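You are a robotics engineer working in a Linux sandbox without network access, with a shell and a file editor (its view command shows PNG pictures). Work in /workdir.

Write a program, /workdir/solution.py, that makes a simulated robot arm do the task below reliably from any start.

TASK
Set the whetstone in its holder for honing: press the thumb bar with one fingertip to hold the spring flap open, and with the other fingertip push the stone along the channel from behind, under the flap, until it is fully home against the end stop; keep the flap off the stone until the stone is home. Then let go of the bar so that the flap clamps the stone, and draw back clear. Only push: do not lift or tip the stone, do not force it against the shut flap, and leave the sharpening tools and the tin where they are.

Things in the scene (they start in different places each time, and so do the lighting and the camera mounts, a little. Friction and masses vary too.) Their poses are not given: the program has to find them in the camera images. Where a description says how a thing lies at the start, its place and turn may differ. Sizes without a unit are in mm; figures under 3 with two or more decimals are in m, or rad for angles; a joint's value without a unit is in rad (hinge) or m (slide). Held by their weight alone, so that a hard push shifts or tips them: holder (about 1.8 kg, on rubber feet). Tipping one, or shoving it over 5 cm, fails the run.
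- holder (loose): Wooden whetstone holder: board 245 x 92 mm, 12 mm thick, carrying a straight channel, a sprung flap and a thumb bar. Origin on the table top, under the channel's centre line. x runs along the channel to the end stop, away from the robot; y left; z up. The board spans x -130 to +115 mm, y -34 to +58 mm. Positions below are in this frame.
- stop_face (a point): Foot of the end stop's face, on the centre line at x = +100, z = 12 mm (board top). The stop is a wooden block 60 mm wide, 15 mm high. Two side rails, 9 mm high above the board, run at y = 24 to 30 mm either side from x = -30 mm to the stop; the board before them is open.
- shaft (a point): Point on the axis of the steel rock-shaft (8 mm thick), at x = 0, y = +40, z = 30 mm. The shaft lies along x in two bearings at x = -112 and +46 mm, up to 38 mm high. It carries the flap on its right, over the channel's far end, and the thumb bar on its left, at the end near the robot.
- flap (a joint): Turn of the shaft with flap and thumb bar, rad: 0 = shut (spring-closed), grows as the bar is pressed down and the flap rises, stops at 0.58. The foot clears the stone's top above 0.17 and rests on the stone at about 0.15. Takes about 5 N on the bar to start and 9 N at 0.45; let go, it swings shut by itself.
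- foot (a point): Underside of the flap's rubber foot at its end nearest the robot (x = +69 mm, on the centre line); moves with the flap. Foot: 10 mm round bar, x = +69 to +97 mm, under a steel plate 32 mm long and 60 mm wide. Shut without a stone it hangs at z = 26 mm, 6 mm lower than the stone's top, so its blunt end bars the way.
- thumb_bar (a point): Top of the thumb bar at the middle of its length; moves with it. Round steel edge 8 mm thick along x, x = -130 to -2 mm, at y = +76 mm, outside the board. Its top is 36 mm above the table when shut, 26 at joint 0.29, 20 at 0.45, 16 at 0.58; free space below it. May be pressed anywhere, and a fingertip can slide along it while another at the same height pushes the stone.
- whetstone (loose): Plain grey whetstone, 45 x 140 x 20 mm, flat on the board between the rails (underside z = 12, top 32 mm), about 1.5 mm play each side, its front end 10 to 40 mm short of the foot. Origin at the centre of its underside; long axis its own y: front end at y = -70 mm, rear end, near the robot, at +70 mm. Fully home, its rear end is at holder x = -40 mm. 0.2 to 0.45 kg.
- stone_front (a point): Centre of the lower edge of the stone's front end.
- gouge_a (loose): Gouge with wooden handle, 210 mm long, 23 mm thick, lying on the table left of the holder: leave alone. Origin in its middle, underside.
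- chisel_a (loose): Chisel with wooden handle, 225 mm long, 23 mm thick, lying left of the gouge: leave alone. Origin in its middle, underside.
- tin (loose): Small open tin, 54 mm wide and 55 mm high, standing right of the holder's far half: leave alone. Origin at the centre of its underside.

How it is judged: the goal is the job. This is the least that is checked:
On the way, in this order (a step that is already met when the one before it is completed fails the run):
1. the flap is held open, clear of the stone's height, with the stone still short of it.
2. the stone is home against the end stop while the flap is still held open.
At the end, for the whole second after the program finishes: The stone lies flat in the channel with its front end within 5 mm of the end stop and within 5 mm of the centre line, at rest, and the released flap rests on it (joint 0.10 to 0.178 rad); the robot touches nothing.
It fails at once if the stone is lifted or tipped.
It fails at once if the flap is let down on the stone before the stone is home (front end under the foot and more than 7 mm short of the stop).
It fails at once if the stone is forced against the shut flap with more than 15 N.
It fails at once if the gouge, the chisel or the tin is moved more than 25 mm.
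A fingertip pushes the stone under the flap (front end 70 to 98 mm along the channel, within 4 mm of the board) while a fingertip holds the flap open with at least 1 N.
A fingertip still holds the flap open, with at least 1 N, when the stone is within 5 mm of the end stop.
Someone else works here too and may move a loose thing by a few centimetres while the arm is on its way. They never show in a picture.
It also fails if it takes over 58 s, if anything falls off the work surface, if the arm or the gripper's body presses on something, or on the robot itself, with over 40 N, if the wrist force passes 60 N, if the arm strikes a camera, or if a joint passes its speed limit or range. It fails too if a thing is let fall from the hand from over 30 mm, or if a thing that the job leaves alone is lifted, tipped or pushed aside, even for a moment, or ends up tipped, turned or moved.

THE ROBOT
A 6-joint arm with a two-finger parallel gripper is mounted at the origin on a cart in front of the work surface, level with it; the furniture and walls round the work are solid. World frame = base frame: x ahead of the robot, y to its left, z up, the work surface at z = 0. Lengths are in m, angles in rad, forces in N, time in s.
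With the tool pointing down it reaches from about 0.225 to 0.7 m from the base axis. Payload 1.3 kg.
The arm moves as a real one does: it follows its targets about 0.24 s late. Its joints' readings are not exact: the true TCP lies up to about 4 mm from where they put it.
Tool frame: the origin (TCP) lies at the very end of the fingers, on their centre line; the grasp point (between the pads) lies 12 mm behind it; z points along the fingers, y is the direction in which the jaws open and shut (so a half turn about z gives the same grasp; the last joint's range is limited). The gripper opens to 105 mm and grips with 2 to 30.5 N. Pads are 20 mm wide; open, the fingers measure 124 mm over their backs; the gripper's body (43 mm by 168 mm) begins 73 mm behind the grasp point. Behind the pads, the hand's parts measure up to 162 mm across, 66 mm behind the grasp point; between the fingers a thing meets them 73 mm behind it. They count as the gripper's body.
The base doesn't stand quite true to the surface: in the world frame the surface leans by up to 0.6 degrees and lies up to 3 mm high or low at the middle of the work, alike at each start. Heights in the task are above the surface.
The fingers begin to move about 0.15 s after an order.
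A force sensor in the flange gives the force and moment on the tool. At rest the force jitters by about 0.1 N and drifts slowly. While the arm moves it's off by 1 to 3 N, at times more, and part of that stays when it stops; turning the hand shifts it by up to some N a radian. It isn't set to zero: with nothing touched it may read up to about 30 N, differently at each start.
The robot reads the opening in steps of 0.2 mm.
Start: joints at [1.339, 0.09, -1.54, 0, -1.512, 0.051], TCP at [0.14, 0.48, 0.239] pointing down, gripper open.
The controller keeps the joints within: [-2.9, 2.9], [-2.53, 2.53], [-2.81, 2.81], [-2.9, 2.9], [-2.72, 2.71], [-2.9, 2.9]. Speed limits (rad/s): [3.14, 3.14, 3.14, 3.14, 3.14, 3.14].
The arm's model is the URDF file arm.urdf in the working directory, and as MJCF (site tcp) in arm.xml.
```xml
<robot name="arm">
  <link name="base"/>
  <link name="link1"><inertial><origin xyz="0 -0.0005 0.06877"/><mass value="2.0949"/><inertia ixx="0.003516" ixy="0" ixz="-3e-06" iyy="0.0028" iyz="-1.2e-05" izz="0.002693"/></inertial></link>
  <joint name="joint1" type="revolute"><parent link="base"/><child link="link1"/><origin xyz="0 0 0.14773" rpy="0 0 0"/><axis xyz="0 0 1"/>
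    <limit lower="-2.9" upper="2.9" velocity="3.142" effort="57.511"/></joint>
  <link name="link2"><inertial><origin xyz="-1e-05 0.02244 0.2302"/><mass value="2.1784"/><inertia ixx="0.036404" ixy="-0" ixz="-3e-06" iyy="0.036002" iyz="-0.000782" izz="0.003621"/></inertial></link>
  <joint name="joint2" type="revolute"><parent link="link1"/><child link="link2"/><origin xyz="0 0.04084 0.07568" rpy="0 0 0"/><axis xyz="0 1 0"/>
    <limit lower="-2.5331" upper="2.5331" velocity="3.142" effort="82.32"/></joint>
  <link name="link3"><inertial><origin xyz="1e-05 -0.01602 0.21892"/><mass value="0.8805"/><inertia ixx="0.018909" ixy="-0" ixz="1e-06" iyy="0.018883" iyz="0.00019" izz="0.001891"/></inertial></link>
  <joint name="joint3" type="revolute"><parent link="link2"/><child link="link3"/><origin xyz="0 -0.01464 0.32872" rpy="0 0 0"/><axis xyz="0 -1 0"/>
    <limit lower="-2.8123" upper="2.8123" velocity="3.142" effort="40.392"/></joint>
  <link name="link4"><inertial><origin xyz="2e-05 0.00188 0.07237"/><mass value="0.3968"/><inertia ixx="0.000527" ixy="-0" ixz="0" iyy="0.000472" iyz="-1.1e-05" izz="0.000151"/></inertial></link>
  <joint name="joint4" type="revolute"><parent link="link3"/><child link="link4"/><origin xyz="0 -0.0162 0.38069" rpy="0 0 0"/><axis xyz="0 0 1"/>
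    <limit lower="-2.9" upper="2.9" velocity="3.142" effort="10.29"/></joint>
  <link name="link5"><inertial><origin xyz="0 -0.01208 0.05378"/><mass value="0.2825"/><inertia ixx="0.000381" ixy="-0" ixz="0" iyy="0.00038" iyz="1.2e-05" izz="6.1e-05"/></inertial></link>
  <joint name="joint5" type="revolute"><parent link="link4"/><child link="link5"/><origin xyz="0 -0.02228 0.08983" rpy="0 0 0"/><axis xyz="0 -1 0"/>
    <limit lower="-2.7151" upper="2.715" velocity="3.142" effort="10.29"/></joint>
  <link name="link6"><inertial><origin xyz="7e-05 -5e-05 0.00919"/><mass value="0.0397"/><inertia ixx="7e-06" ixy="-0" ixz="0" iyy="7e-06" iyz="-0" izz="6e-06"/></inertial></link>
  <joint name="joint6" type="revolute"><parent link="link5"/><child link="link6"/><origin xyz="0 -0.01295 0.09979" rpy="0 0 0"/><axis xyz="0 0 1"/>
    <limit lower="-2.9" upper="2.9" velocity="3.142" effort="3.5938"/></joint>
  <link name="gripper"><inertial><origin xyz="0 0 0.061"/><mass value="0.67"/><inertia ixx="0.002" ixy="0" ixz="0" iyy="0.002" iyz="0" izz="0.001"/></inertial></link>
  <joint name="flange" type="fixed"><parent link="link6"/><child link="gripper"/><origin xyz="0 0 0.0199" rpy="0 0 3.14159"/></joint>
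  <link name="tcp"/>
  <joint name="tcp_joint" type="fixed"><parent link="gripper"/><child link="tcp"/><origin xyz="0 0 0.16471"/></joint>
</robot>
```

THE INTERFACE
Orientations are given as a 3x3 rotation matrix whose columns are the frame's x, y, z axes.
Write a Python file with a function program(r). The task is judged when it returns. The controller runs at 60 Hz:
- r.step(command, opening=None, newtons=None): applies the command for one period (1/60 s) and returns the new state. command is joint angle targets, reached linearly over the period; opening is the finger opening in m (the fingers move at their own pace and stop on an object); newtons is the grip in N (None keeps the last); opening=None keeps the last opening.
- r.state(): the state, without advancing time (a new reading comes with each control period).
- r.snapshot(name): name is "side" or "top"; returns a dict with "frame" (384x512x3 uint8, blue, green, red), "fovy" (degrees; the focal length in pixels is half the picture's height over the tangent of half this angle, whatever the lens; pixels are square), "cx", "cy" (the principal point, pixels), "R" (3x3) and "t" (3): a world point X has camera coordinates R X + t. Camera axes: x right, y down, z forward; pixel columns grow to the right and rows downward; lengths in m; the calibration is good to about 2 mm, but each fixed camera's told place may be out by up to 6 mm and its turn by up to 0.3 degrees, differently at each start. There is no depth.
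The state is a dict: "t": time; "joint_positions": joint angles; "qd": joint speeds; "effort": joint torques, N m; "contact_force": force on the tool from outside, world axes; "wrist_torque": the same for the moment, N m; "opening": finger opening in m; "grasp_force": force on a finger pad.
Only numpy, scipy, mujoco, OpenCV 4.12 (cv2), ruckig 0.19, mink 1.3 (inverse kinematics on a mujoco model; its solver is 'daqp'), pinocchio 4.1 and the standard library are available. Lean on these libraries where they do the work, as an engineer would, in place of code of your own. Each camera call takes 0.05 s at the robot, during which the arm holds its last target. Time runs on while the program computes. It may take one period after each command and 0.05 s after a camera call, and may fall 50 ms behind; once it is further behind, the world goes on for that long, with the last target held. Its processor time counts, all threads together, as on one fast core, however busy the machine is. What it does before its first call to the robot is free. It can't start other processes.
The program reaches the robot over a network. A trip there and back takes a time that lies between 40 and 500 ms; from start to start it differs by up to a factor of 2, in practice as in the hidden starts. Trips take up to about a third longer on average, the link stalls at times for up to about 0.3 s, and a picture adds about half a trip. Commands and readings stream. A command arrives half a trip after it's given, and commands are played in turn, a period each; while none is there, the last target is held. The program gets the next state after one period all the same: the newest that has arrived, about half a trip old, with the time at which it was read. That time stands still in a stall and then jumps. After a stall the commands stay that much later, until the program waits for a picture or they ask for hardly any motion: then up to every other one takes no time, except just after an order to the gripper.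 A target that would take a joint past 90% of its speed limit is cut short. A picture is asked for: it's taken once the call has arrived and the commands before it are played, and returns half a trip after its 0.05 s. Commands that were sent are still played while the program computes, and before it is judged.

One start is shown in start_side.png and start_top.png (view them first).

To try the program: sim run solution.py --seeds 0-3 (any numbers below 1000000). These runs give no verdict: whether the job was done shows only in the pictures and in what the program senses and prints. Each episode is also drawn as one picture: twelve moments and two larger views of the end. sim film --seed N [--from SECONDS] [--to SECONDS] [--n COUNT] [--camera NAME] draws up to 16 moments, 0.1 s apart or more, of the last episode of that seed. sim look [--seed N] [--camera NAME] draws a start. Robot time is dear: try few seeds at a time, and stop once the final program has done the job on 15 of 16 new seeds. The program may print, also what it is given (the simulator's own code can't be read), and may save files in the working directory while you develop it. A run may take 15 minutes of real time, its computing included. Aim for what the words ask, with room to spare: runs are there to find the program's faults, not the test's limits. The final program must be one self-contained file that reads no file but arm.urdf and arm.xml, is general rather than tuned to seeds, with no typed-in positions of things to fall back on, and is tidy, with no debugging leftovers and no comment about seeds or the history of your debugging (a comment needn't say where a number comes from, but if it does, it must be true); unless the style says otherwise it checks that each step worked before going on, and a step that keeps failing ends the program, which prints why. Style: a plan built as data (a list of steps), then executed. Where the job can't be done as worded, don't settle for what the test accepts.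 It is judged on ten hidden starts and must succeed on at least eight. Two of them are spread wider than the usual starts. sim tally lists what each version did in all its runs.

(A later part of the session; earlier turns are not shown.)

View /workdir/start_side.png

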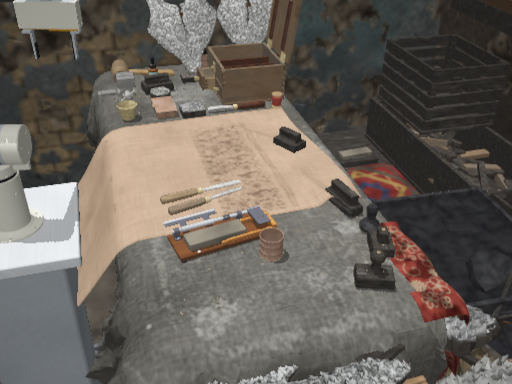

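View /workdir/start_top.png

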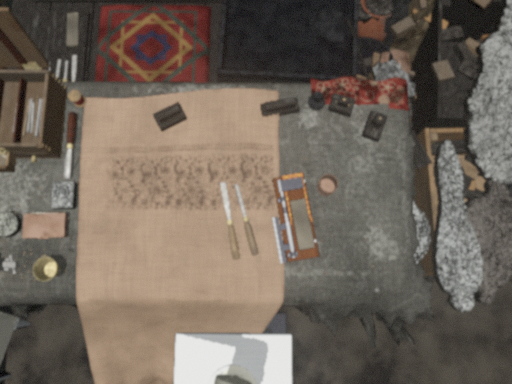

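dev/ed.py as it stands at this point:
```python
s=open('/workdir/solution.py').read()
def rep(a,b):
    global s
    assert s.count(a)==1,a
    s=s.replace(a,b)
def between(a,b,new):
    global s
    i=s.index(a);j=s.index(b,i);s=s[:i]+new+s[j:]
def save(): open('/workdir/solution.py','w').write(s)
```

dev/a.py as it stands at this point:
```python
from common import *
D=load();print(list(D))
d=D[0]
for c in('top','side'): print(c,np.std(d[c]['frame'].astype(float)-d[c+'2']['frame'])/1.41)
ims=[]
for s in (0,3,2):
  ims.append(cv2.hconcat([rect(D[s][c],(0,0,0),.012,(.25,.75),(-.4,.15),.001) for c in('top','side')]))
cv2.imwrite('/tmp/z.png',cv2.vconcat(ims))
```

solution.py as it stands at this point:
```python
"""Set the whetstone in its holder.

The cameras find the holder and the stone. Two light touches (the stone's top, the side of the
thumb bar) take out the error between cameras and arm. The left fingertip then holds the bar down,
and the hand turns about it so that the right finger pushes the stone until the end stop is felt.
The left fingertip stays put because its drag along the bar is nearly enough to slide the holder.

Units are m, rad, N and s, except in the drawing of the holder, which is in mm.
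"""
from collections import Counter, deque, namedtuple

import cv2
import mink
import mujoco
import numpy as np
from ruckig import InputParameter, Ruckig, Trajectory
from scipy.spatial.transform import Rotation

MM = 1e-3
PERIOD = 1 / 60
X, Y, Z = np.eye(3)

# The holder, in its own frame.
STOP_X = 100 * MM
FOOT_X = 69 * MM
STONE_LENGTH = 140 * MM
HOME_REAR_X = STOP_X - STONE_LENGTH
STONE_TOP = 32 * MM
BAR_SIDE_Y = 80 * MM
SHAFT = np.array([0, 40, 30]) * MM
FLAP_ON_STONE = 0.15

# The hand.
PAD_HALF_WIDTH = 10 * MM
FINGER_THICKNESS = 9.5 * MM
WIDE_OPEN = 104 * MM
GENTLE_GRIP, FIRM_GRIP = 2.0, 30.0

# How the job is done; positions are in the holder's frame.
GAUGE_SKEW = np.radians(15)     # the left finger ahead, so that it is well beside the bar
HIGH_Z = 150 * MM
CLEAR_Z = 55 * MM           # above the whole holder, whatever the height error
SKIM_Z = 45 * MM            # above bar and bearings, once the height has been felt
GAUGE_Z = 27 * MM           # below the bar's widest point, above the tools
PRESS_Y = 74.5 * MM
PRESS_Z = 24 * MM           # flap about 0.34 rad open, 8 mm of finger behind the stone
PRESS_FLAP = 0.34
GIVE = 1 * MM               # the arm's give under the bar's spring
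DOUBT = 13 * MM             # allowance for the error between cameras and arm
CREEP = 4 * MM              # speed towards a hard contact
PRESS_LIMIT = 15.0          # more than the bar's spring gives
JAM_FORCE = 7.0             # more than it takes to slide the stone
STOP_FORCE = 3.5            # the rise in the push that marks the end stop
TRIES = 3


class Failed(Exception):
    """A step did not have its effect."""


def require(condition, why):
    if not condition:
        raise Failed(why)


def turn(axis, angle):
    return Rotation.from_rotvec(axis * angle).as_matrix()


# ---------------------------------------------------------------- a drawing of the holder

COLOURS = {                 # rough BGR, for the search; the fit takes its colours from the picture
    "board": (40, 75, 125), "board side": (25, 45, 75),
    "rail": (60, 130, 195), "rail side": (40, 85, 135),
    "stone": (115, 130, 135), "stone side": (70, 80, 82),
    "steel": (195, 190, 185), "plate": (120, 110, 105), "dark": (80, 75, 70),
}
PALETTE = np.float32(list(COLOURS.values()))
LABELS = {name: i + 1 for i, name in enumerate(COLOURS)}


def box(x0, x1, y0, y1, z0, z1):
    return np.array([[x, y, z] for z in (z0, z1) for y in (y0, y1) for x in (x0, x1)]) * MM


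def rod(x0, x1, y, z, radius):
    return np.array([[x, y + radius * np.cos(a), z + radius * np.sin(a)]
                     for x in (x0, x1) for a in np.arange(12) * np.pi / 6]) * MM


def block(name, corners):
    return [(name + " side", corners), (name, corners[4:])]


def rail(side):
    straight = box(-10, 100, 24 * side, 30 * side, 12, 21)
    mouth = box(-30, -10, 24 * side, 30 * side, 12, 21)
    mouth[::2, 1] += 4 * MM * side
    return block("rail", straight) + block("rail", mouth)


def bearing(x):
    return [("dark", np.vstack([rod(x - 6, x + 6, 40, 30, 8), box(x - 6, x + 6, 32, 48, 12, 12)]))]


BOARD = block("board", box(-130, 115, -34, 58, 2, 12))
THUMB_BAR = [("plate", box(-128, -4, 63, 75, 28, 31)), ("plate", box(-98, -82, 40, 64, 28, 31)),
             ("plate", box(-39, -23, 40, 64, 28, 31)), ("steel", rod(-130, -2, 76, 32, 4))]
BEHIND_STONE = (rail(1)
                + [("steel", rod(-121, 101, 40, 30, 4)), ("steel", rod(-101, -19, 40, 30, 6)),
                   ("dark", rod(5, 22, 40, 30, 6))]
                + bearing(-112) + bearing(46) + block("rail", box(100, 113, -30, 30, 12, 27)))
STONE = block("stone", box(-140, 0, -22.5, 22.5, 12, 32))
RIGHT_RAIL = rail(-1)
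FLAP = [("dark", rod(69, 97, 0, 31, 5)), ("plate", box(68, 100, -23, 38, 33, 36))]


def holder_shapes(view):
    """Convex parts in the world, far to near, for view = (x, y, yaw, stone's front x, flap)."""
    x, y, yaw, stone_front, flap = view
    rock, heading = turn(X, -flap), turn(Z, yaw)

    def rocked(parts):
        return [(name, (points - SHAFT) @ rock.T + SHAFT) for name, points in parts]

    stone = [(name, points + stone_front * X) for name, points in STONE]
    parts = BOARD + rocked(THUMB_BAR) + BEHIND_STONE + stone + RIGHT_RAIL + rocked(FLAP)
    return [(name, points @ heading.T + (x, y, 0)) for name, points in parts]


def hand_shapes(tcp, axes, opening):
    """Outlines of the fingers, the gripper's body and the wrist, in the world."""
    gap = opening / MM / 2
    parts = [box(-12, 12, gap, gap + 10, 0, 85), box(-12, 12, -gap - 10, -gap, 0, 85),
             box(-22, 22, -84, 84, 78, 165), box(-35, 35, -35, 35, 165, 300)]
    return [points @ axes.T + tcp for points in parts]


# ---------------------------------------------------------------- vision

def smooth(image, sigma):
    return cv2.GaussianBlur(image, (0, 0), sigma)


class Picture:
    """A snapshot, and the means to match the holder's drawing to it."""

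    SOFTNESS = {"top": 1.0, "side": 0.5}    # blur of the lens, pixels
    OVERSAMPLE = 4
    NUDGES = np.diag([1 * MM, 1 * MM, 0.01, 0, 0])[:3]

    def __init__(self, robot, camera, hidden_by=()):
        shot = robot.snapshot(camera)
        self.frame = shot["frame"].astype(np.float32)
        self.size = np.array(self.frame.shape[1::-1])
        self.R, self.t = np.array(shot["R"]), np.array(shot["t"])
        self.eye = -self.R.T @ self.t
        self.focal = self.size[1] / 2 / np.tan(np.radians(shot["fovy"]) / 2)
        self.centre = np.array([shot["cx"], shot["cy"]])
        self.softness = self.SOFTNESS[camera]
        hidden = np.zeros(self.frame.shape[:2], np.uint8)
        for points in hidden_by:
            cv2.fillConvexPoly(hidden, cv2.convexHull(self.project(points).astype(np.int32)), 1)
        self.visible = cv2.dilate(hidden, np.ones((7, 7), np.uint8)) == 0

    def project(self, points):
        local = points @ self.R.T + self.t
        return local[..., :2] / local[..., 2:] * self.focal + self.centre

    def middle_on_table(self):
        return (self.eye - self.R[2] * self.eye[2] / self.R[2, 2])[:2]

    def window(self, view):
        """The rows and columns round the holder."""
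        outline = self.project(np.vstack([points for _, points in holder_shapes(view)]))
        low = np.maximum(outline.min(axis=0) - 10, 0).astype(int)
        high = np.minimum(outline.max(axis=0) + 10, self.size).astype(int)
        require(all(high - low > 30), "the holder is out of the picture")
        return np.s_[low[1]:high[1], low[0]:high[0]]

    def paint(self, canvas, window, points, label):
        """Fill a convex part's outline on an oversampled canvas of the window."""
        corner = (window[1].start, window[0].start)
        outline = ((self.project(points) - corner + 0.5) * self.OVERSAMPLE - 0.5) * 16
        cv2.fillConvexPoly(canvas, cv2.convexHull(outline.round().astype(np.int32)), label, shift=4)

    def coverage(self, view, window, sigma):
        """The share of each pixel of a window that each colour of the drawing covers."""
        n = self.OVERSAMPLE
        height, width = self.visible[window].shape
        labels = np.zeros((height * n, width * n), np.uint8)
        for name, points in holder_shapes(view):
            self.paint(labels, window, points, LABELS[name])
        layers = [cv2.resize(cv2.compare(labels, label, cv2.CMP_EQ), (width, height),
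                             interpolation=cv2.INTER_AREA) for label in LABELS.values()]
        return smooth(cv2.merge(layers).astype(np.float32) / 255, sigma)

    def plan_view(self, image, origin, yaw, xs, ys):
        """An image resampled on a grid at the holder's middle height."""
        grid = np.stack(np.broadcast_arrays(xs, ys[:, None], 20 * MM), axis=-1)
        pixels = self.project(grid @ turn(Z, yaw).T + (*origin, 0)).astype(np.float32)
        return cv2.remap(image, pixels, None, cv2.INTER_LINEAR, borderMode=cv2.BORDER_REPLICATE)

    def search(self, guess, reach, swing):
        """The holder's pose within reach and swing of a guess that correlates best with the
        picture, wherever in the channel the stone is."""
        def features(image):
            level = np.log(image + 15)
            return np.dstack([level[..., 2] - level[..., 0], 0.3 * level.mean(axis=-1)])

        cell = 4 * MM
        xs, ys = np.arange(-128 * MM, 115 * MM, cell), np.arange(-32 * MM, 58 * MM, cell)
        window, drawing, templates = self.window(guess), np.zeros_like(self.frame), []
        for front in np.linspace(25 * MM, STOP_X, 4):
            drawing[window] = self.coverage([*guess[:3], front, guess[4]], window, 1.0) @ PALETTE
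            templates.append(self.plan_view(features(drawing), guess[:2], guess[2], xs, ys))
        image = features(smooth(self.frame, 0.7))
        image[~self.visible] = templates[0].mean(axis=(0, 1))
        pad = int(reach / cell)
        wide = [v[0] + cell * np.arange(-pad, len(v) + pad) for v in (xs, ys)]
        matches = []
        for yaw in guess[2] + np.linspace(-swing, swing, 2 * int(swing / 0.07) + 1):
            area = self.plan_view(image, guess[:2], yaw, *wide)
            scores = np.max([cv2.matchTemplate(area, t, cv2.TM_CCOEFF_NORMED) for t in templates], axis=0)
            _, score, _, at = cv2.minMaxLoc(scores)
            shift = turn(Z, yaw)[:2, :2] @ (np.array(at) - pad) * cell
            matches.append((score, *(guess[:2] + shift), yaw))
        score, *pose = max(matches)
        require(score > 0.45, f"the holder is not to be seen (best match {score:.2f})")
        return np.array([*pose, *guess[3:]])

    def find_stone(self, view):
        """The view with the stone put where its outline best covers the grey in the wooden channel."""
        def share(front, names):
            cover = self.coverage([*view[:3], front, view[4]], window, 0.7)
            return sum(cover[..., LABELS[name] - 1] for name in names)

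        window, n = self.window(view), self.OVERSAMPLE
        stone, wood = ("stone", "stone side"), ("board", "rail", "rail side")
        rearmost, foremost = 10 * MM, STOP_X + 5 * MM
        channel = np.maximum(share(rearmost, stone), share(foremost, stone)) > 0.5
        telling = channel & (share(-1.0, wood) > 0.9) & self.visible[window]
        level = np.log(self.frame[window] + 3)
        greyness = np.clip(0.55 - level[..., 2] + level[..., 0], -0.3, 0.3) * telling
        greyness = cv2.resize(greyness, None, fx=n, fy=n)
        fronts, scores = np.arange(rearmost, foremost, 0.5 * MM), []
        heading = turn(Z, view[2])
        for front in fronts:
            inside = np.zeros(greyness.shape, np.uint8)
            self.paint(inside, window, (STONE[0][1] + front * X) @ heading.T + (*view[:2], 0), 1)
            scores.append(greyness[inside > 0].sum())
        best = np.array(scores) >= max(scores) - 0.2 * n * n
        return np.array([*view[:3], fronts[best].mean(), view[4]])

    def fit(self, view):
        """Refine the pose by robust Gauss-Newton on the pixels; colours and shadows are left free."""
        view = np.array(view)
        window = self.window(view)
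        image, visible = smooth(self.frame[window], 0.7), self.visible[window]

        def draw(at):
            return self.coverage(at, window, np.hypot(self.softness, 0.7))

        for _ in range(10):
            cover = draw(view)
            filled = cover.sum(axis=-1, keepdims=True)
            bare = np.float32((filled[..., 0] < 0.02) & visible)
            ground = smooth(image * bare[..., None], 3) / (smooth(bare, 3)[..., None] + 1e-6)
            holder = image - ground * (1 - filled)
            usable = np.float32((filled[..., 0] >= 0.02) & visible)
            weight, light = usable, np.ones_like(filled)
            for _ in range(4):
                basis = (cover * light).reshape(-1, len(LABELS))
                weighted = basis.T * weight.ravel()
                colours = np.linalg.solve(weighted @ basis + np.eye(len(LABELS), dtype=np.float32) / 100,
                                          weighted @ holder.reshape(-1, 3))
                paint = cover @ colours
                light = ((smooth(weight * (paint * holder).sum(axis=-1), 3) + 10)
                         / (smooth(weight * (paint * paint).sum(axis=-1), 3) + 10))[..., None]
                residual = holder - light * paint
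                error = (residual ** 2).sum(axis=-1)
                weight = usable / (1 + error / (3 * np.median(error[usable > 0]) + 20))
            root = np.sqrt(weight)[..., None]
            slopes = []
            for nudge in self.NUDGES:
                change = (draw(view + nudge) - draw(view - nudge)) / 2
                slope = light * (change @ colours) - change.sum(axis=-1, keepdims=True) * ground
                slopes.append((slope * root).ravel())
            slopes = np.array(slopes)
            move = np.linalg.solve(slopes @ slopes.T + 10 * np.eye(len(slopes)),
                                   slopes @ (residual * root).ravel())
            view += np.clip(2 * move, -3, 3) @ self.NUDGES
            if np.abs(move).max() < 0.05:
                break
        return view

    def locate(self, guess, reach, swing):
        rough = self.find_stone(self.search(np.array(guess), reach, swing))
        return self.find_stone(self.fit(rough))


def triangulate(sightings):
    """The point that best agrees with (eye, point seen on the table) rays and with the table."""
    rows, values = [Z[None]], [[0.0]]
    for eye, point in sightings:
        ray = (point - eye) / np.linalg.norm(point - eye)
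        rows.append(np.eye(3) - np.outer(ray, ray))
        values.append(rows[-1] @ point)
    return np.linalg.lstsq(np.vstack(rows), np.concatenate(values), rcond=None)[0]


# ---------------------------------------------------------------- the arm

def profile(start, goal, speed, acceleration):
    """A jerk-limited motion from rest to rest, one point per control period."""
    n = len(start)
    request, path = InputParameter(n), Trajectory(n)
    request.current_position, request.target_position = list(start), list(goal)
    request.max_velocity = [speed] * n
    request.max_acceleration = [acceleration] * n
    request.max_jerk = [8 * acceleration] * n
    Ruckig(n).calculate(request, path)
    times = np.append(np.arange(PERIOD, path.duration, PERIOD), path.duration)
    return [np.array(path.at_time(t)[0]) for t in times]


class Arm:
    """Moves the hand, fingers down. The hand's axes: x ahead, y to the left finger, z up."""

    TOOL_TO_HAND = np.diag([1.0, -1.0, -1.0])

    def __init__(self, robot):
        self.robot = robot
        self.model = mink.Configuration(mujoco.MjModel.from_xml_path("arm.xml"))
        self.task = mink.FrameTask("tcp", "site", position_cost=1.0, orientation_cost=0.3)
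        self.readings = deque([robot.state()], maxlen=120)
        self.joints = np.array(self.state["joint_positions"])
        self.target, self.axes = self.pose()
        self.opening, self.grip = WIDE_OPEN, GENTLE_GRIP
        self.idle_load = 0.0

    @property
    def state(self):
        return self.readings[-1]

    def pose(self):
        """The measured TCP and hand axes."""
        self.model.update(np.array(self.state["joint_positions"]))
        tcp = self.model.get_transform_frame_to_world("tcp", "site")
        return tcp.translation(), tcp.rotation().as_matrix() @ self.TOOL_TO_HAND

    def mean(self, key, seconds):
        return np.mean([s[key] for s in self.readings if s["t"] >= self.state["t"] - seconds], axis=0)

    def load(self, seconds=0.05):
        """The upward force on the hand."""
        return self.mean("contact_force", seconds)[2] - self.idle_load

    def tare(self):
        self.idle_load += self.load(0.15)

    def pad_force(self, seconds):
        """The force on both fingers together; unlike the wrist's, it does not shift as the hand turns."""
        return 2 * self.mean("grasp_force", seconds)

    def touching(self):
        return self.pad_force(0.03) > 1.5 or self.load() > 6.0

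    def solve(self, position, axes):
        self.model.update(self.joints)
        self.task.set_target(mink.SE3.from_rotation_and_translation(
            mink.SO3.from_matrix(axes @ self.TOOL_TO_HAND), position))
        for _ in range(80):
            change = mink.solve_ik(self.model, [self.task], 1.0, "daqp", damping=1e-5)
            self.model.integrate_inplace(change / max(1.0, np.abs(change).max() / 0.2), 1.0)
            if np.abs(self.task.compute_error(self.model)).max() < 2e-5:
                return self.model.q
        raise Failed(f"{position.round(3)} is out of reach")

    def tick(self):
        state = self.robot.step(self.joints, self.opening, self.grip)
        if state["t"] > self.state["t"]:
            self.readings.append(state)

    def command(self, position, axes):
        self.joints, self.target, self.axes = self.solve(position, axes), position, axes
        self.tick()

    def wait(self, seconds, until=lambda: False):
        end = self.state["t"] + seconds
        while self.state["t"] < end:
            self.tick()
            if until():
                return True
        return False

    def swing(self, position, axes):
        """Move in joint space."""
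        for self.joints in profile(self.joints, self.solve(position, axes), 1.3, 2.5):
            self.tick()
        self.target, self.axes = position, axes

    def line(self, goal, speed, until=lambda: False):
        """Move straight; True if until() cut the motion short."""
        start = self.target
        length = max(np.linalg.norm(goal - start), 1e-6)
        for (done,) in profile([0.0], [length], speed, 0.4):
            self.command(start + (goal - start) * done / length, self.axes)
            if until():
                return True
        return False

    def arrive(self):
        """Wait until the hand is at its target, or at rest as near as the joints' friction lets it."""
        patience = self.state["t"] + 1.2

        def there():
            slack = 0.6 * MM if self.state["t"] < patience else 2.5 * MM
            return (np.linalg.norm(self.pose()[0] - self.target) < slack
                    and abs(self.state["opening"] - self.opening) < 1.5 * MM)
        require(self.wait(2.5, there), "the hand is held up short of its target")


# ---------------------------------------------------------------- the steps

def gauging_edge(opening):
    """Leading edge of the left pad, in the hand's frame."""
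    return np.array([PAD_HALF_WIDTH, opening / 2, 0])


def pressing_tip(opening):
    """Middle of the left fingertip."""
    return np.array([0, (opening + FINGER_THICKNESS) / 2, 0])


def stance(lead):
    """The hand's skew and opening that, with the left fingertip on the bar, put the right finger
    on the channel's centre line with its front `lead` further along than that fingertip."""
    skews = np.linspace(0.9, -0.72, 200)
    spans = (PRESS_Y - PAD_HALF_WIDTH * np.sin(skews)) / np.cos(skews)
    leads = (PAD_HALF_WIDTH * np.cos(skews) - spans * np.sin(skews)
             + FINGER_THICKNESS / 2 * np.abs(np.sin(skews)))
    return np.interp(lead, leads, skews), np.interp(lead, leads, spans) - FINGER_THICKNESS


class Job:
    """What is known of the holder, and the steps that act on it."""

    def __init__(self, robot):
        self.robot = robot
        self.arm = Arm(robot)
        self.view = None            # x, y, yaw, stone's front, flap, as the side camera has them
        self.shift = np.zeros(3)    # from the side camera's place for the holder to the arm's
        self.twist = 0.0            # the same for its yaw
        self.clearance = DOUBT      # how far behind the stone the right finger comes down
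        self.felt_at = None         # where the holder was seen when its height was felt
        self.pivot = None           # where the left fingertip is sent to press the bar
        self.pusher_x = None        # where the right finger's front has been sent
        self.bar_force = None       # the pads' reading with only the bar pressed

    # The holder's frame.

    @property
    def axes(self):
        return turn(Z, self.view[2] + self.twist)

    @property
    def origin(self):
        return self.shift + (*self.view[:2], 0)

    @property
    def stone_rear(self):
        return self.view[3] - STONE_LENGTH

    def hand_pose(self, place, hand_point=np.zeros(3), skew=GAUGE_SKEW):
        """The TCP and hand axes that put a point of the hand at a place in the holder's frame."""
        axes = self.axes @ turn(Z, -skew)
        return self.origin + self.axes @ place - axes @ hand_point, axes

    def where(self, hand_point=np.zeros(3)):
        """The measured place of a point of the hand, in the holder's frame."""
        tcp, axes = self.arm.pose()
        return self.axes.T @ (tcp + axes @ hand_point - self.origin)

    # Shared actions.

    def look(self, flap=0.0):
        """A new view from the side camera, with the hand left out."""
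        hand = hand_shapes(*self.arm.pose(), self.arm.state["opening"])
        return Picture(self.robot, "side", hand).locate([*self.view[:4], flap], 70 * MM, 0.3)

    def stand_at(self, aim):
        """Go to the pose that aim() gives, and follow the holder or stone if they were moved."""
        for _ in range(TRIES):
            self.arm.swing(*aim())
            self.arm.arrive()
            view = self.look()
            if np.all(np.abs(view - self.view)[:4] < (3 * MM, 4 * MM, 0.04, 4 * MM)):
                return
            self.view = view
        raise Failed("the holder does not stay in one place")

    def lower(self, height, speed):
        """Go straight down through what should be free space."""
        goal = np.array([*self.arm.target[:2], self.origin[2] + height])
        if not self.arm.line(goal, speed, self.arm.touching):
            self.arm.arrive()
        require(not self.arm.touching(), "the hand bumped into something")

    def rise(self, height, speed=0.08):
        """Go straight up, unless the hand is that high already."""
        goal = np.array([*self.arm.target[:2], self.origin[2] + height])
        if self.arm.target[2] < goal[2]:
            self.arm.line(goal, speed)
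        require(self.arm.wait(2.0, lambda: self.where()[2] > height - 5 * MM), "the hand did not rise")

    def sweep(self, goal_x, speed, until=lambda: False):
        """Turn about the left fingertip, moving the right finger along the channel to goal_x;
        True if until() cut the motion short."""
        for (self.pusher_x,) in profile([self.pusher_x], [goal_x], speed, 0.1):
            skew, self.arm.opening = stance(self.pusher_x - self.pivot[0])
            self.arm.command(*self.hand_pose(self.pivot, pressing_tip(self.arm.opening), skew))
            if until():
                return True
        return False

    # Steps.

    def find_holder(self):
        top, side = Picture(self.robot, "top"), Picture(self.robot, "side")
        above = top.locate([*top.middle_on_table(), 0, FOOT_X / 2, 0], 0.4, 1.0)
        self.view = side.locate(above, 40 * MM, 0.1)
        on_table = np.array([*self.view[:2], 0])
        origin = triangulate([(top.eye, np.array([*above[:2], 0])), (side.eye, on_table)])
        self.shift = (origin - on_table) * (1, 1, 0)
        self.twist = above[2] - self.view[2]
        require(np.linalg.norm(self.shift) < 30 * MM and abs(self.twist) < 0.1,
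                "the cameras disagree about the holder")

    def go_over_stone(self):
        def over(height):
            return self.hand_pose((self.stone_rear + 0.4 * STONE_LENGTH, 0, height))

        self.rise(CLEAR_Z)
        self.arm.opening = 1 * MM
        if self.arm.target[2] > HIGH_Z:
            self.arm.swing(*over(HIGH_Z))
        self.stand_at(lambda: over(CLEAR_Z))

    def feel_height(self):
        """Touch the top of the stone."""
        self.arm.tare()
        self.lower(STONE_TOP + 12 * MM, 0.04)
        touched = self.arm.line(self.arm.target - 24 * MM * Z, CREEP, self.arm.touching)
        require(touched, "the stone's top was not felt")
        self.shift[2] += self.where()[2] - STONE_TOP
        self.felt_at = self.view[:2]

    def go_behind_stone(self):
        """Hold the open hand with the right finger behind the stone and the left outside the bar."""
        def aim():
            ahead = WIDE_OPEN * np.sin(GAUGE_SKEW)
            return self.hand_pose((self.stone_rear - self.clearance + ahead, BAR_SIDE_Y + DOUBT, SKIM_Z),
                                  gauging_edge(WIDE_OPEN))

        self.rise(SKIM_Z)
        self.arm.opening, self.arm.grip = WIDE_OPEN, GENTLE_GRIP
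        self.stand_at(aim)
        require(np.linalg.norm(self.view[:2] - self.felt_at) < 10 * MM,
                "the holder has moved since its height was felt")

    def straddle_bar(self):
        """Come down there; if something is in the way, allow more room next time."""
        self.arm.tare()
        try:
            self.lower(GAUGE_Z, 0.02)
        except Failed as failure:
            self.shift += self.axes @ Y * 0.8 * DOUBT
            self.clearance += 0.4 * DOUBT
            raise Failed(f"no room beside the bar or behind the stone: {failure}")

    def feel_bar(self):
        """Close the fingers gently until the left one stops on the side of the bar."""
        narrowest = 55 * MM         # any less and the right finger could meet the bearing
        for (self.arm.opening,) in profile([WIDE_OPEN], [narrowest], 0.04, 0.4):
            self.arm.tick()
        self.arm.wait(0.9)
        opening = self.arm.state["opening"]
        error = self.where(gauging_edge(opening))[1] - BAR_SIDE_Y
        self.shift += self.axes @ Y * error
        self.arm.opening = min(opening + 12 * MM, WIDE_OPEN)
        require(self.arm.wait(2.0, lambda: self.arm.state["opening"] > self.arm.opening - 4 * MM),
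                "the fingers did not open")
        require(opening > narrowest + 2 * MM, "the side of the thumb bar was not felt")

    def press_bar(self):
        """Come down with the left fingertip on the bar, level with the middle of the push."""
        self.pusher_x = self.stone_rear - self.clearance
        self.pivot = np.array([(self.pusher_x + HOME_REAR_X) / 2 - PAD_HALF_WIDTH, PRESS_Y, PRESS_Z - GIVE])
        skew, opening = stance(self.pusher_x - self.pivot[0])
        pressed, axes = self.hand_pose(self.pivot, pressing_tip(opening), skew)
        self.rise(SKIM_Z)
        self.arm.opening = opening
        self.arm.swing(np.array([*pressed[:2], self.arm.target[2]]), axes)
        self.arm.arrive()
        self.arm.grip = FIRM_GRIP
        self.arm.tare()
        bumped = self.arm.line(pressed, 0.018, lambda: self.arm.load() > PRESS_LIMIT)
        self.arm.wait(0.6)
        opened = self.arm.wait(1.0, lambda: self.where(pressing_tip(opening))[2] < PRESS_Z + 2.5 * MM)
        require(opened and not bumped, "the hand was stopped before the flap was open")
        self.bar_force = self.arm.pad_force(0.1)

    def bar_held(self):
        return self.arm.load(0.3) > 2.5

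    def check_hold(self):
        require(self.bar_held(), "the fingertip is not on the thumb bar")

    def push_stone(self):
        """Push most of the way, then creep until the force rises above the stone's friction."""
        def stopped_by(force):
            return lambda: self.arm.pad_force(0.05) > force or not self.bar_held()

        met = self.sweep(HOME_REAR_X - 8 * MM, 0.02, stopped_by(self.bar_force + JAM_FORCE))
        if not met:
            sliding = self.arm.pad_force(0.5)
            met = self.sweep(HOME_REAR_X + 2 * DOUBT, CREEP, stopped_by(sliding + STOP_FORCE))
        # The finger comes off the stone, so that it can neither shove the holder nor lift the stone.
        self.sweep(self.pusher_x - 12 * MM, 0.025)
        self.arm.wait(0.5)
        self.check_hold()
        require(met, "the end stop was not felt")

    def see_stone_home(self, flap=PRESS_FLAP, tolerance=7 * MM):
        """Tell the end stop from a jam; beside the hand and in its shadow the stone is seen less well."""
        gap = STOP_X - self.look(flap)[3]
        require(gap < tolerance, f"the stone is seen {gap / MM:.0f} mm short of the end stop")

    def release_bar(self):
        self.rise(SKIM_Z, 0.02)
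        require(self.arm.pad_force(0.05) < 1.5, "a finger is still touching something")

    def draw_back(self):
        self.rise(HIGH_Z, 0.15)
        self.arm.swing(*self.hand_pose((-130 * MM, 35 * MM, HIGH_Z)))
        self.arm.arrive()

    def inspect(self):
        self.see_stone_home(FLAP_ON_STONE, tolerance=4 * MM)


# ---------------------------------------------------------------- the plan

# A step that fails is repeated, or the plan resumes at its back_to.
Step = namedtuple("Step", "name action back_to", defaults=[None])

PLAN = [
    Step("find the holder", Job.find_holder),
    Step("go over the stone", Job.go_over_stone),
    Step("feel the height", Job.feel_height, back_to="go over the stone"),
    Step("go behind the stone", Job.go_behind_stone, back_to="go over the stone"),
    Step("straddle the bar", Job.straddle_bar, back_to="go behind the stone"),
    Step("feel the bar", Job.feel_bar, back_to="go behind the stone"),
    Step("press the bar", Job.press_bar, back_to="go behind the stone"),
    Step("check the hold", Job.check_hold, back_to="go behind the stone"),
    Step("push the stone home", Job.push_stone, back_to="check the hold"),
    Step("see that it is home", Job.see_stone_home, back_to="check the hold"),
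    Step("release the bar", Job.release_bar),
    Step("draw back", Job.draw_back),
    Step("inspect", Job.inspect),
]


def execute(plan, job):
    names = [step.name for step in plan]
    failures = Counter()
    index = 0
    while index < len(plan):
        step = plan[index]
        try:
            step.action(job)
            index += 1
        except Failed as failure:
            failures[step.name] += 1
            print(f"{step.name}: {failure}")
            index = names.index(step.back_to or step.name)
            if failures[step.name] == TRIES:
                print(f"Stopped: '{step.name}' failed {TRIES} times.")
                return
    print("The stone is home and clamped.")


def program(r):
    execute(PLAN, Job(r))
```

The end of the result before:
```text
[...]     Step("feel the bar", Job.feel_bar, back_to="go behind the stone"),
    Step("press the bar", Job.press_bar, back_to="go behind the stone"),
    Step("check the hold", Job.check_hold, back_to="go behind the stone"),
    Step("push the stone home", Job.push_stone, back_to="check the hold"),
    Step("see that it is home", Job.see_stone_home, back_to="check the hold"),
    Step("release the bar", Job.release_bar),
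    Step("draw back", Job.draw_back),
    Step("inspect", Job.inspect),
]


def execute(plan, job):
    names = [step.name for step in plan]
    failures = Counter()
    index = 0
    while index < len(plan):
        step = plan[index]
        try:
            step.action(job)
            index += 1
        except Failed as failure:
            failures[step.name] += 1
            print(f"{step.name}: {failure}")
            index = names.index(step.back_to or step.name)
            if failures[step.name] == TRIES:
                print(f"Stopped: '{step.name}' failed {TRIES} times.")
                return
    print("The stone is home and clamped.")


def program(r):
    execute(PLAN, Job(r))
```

```bash
cd /workdir/dev; python3 - <<'E'
from ed import *
rep("PRESS_Z + 2.5 * MM","PRESS_Z + 3.5 * MM")
rep("        self.arm.wait(0.9)\n","        felt = self.arm.wait(1.3, self.arm.touching)\n        self.arm.wait(0.4)\n")
rep("require(opening > narrowest + 2 * MM,","require(felt and opening > narrowest + 2 * MM,")
rep("or at rest as near as the joints' friction lets it","or as near as the joints' friction lets it come")
rep('''        channel = np.maximum''','''        out_of_sight = -1.0
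        channel = np.maximum''')
rep("share(-1.0, wood)","share(out_of_sight, wood)")
save()
E
cd ..; sim run solution.py --seeds 2000-2007
```

```text
seed 2000: ran (36.52 s, 3.77 s of it while the program computed)
  peaks (forces smoothed over 0.04 s; joint_speed as a share of its limit): {'wrist_N': 12.65, 'joint_speed': 0.41}
  printed:
    The stone is home and clamped.
seed 2001: ran (39.43 s, 5.22 s of it while the program computed)
  peaks (forces smoothed over 0.04 s; joint_speed as a share of its limit): {'wrist_N': 14.17, 'joint_speed': 0.41}
  printed:
    The stone is home and clamped.
seed 2002: ran (38.07 s, 2.92 s of it while the program computed)
  peaks (forces smoothed over 0.04 s; joint_speed as a share of its limit): {'wrist_N': 12.6, 'joint_speed': 0.41}
  printed:
    The stone is home and clamped.
seed 2003: ran (37.51 s, 4.02 s of it while the program computed)
  peaks (forces smoothed over 0.04 s; joint_speed as a share of its limit): {'wrist_N': 12.9, 'joint_speed': 0.41}
  printed:
    The stone is home and clamped.
seed 2004: ran (36.5 s, 3.6 s of it while the program computed)
  peaks (forces smoothed over 0.04 s; joint_speed as a share of its limit): {'wrist_N': 12.01, 'joint_speed': 0.41}
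  printed:
    The stone is home and clamped.
seed 2005: ran (36.25 s, 2.88 s of it while the program computed)
  peaks (forces smoothed over 0.04 s; joint_speed as a share of its limit): {'wrist_N': 13.69, 'joint_speed': 0.41}
  printed:
    The stone is home and clamped.
seed 2006: ran (34.45 s, 2.81 s of it while the program computed)
  peaks (forces smoothed over 0.04 s; joint_speed as a share of its limit): {'wrist_N': 11.32, 'joint_speed': 0.41}
  printed:
    The stone is home and clamped.
seed 2007: ran (38.09 s, 2.8 s of it while the program computed)
  peaks (forces smoothed over 0.04 s; joint_speed as a share of its limit): {'wrist_N': 14.79, 'joint_speed': 0.41}
  printed:
    The stone is home and clamped.
seed 2000 drawn, picture: /workdir/pics/film_33_2000.png
seed 2001 drawn, picture: /workdir/pics/film_33_2001.png
seed 2002 drawn, picture: /workdir/pics/film_33_2002.png
seed 2003 drawn, picture: /workdir/pics/film_33_2003.png
seed 2004 drawn, picture: /workdir/pics/film_33_2004.png
seed 2005 drawn, picture: /workdir/pics/film_33_2005.png
seed 2006 drawn, picture: /workdir/pics/film_33_2006.png
seed 2007 drawn, picture: /workdir/pics/film_33_2007.png
8 run
```

```bash
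cd /workdir; sim run solution.py --seeds 2008-2015 | grep -v drawn; python3 - <<'E'
import cv2,glob
ims=[]
for s in range(2000,2016):
    a=cv2.imread(glob.glob(f'pics/film_*_{s}.png')[0]);c=a[675+170:675+370,600+190:600+450].copy()
    c=cv2.resize(cv2.convertScaleAbs(c,alpha=1.4),None,fx=1.8,fy=1.8,interpolation=cv2.INTER_CUBIC);cv2.putText(c,str(s),(5,20),0,.6,(0,255,255),2);ims.append(c)
cv2.imwrite('/tmp/z.png',cv2.vconcat([cv2.hconcat(ims[i*4:i*4+4]) for i in range(4)]))
E
sim tally
```

View /tmp/z.png

```text
seed 2008: ran (36.94 s, 2.11 s of it while the program computed)
  peaks (forces smoothed over 0.04 s; joint_speed as a share of its limit): {'wrist_N': 12.94, 'joint_speed': 0.41}
  printed:
    The stone is home and clamped.
seed 2009: ran (35.75 s, 2.94 s of it while the program computed)
  peaks (forces smoothed over 0.04 s; joint_speed as a share of its limit): {'wrist_N': 10.89, 'joint_speed': 0.41}
  printed:
    The stone is home and clamped.
seed 2010: ran (36.8 s, 2.53 s of it while the program computed)
  peaks (forces smoothed over 0.04 s; joint_speed as a share of its limit): {'wrist_N': 12.23, 'joint_speed': 0.41}
  printed:
    The stone is home and clamped.
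seed 2011: ran (37.69 s, 3.15 s of it while the program computed)
  peaks (forces smoothed over 0.04 s; joint_speed as a share of its limit): {'wrist_N': 12.82, 'joint_speed': 0.41}
  printed:
    The stone is home and clamped.
seed 2012: ran (37.25 s, 3.31 s of it while the program computed)
  peaks (forces smoothed over 0.04 s; joint_speed as a share of its limit): {'wrist_N': 11.1, 'joint_speed': 0.41}
  printed:
    The stone is home and clamped.
seed 2013: ran (37.66 s, 5.66 s of it while the program computed)
  peaks (forces smoothed over 0.04 s; joint_speed as a share of its limit): {'wrist_N': 10.59, 'joint_speed': 0.41}
  printed:
    The stone is home and clamped.
seed 2014: ran (36.55 s, 3.7 s of it while the program computed)
  peaks (forces smoothed over 0.04 s; joint_speed as a share of its limit): {'wrist_N': 14.21, 'joint_speed': 0.41}
  printed:
    The stone is home and clamped.
seed 2015: ran (38.01 s, 4.29 s of it while the program computed)
  peaks (forces smoothed over 0.04 s; joint_speed as a share of its limit): {'wrist_N': 12.15, 'joint_speed': 0.41}
  printed:
    The stone is home and clamped.
8 run
version 1, grab.py: 8 runs, on seeds 0-7; peak wrist force 0 N, highest fall 0 mm, largest shift of a thing to be left alone 0 mm
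version 2, explore.py: 1 runs, on seeds 3; peak wrist force 12 N, highest fall 0 mm, largest shift of a thing to be left alone 0 mm
version 3, logged.py: 1 runs, on seeds 0; peak wrist force 11 N, highest fall 0 mm, largest shift of a thing to be left alone 0 mm
version 4, logged.py: 2 runs, on seeds 0-1; peak wrist force 17 N, highest fall 0 mm, largest shift of a thing to be left alone 0 mm
version 5, logged.py: 2 runs, on seeds 0-1; peak wrist force 14 N, highest fall 0 mm, largest shift of a thing to be left alone 0 mm
version 6, logged.py: 4 runs, on seeds 1-4; peak wrist force 13 N, highest fall 0 mm, largest shift of a thing to be left alone 0 mm
version 7, logged.py: 6 runs, on seeds 100-105; peak wrist force 14 N, highest fall 0 mm, largest shift of a thing to be left alone 0 mm
version 8, injected.py: 1 runs, on seeds 100; peak wrist force 12 N, highest fall 0 mm, largest shift of a thing to be left alone 0 mm
version 9, solution.py as it stands: 16 runs, on seeds 2000-2015; peak wrist force 15 N, highest fall 0 mm, largest shift of a thing to be left alone 0 mm
```

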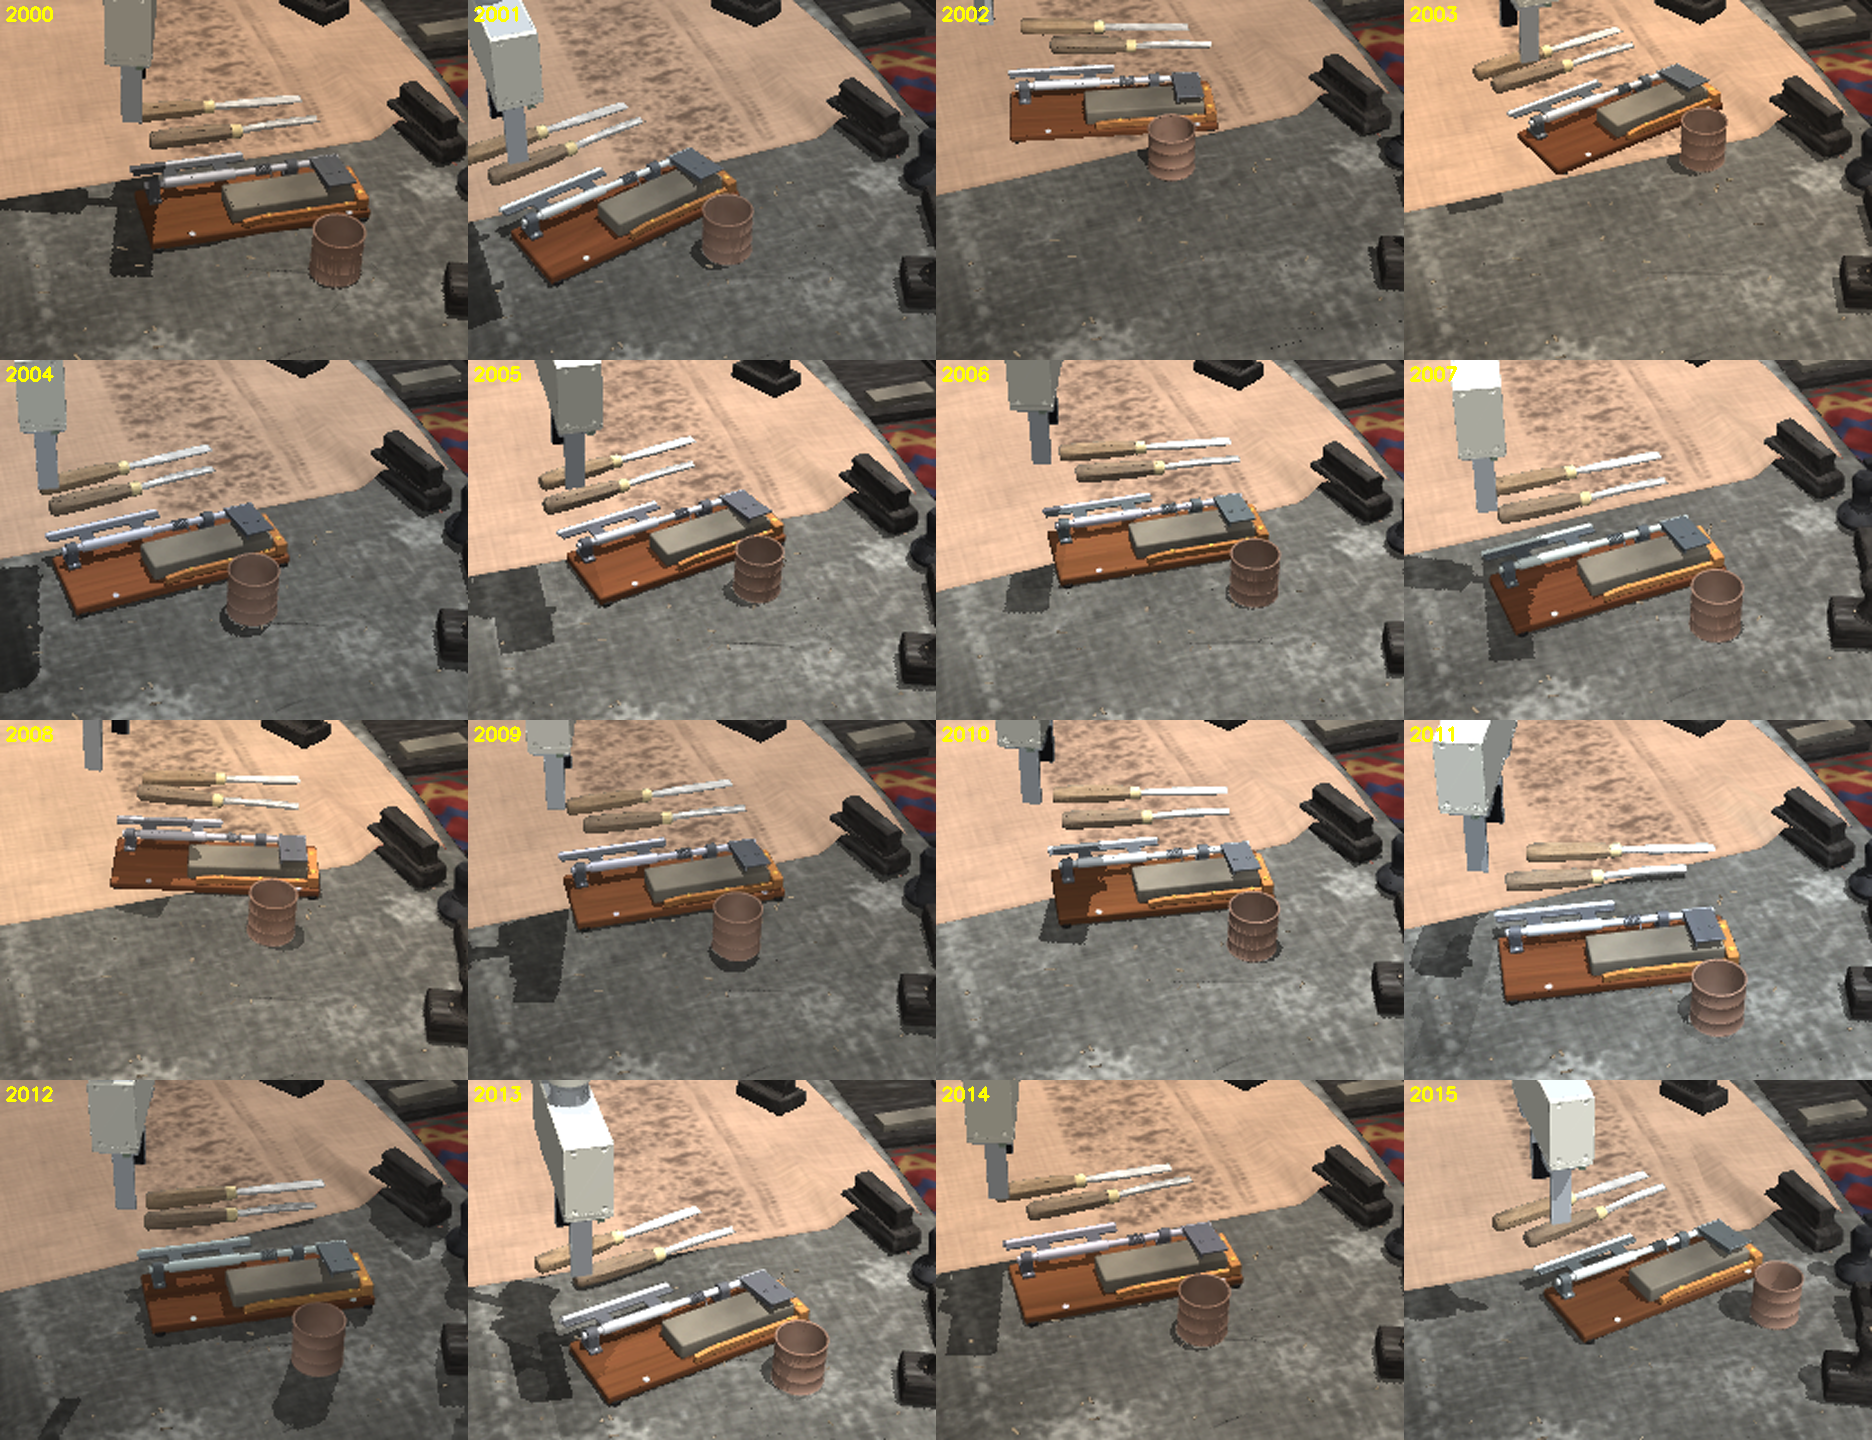

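```bash
cd /workdir; python3 - <<'E'
import cv2,glob
ims=[]
for s in range(2000,2016):
    a=cv2.imread(glob.glob(f'pics/film_*_{s}.png')[0]);f=a[:225,:300];l=a[450:675,900:1200]
    c=cv2.resize(cv2.convertScaleAbs(cv2.absdiff(f,l),alpha=3)[85:185,95:225],None,fx=3,fy=3);cv2.putText(c,str(s),(5,20),0,.6,(0,255,255),2);ims.append(c)
cv2.imwrite('/tmp/z.png',cv2.vconcat([cv2.hconcat(ims[i*4:i*4+4]) for i in range(4)]))
E
rm -rf grab.py explore.py logged.py injected.py __pycache__; ls
```

View /tmp/z.png

```text
arm.urdf
arm.xml
data
dev
pics
solution.py
start_side.png
start_top.png
```

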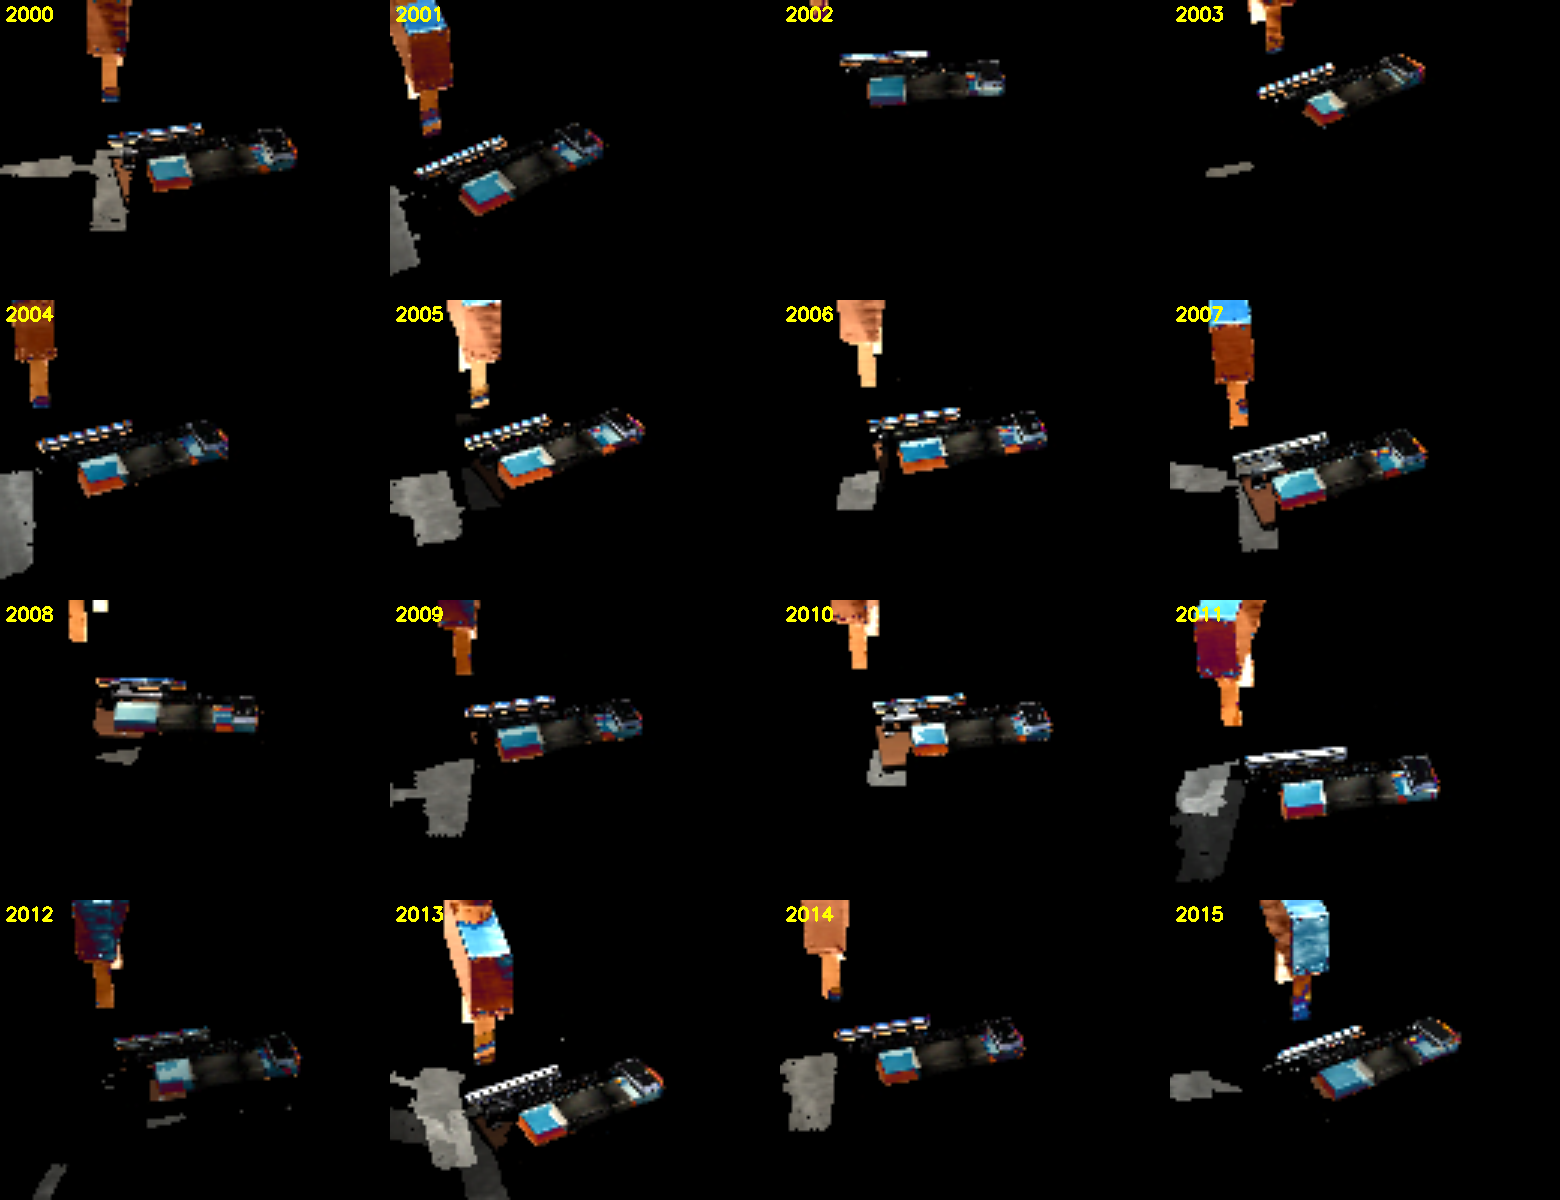

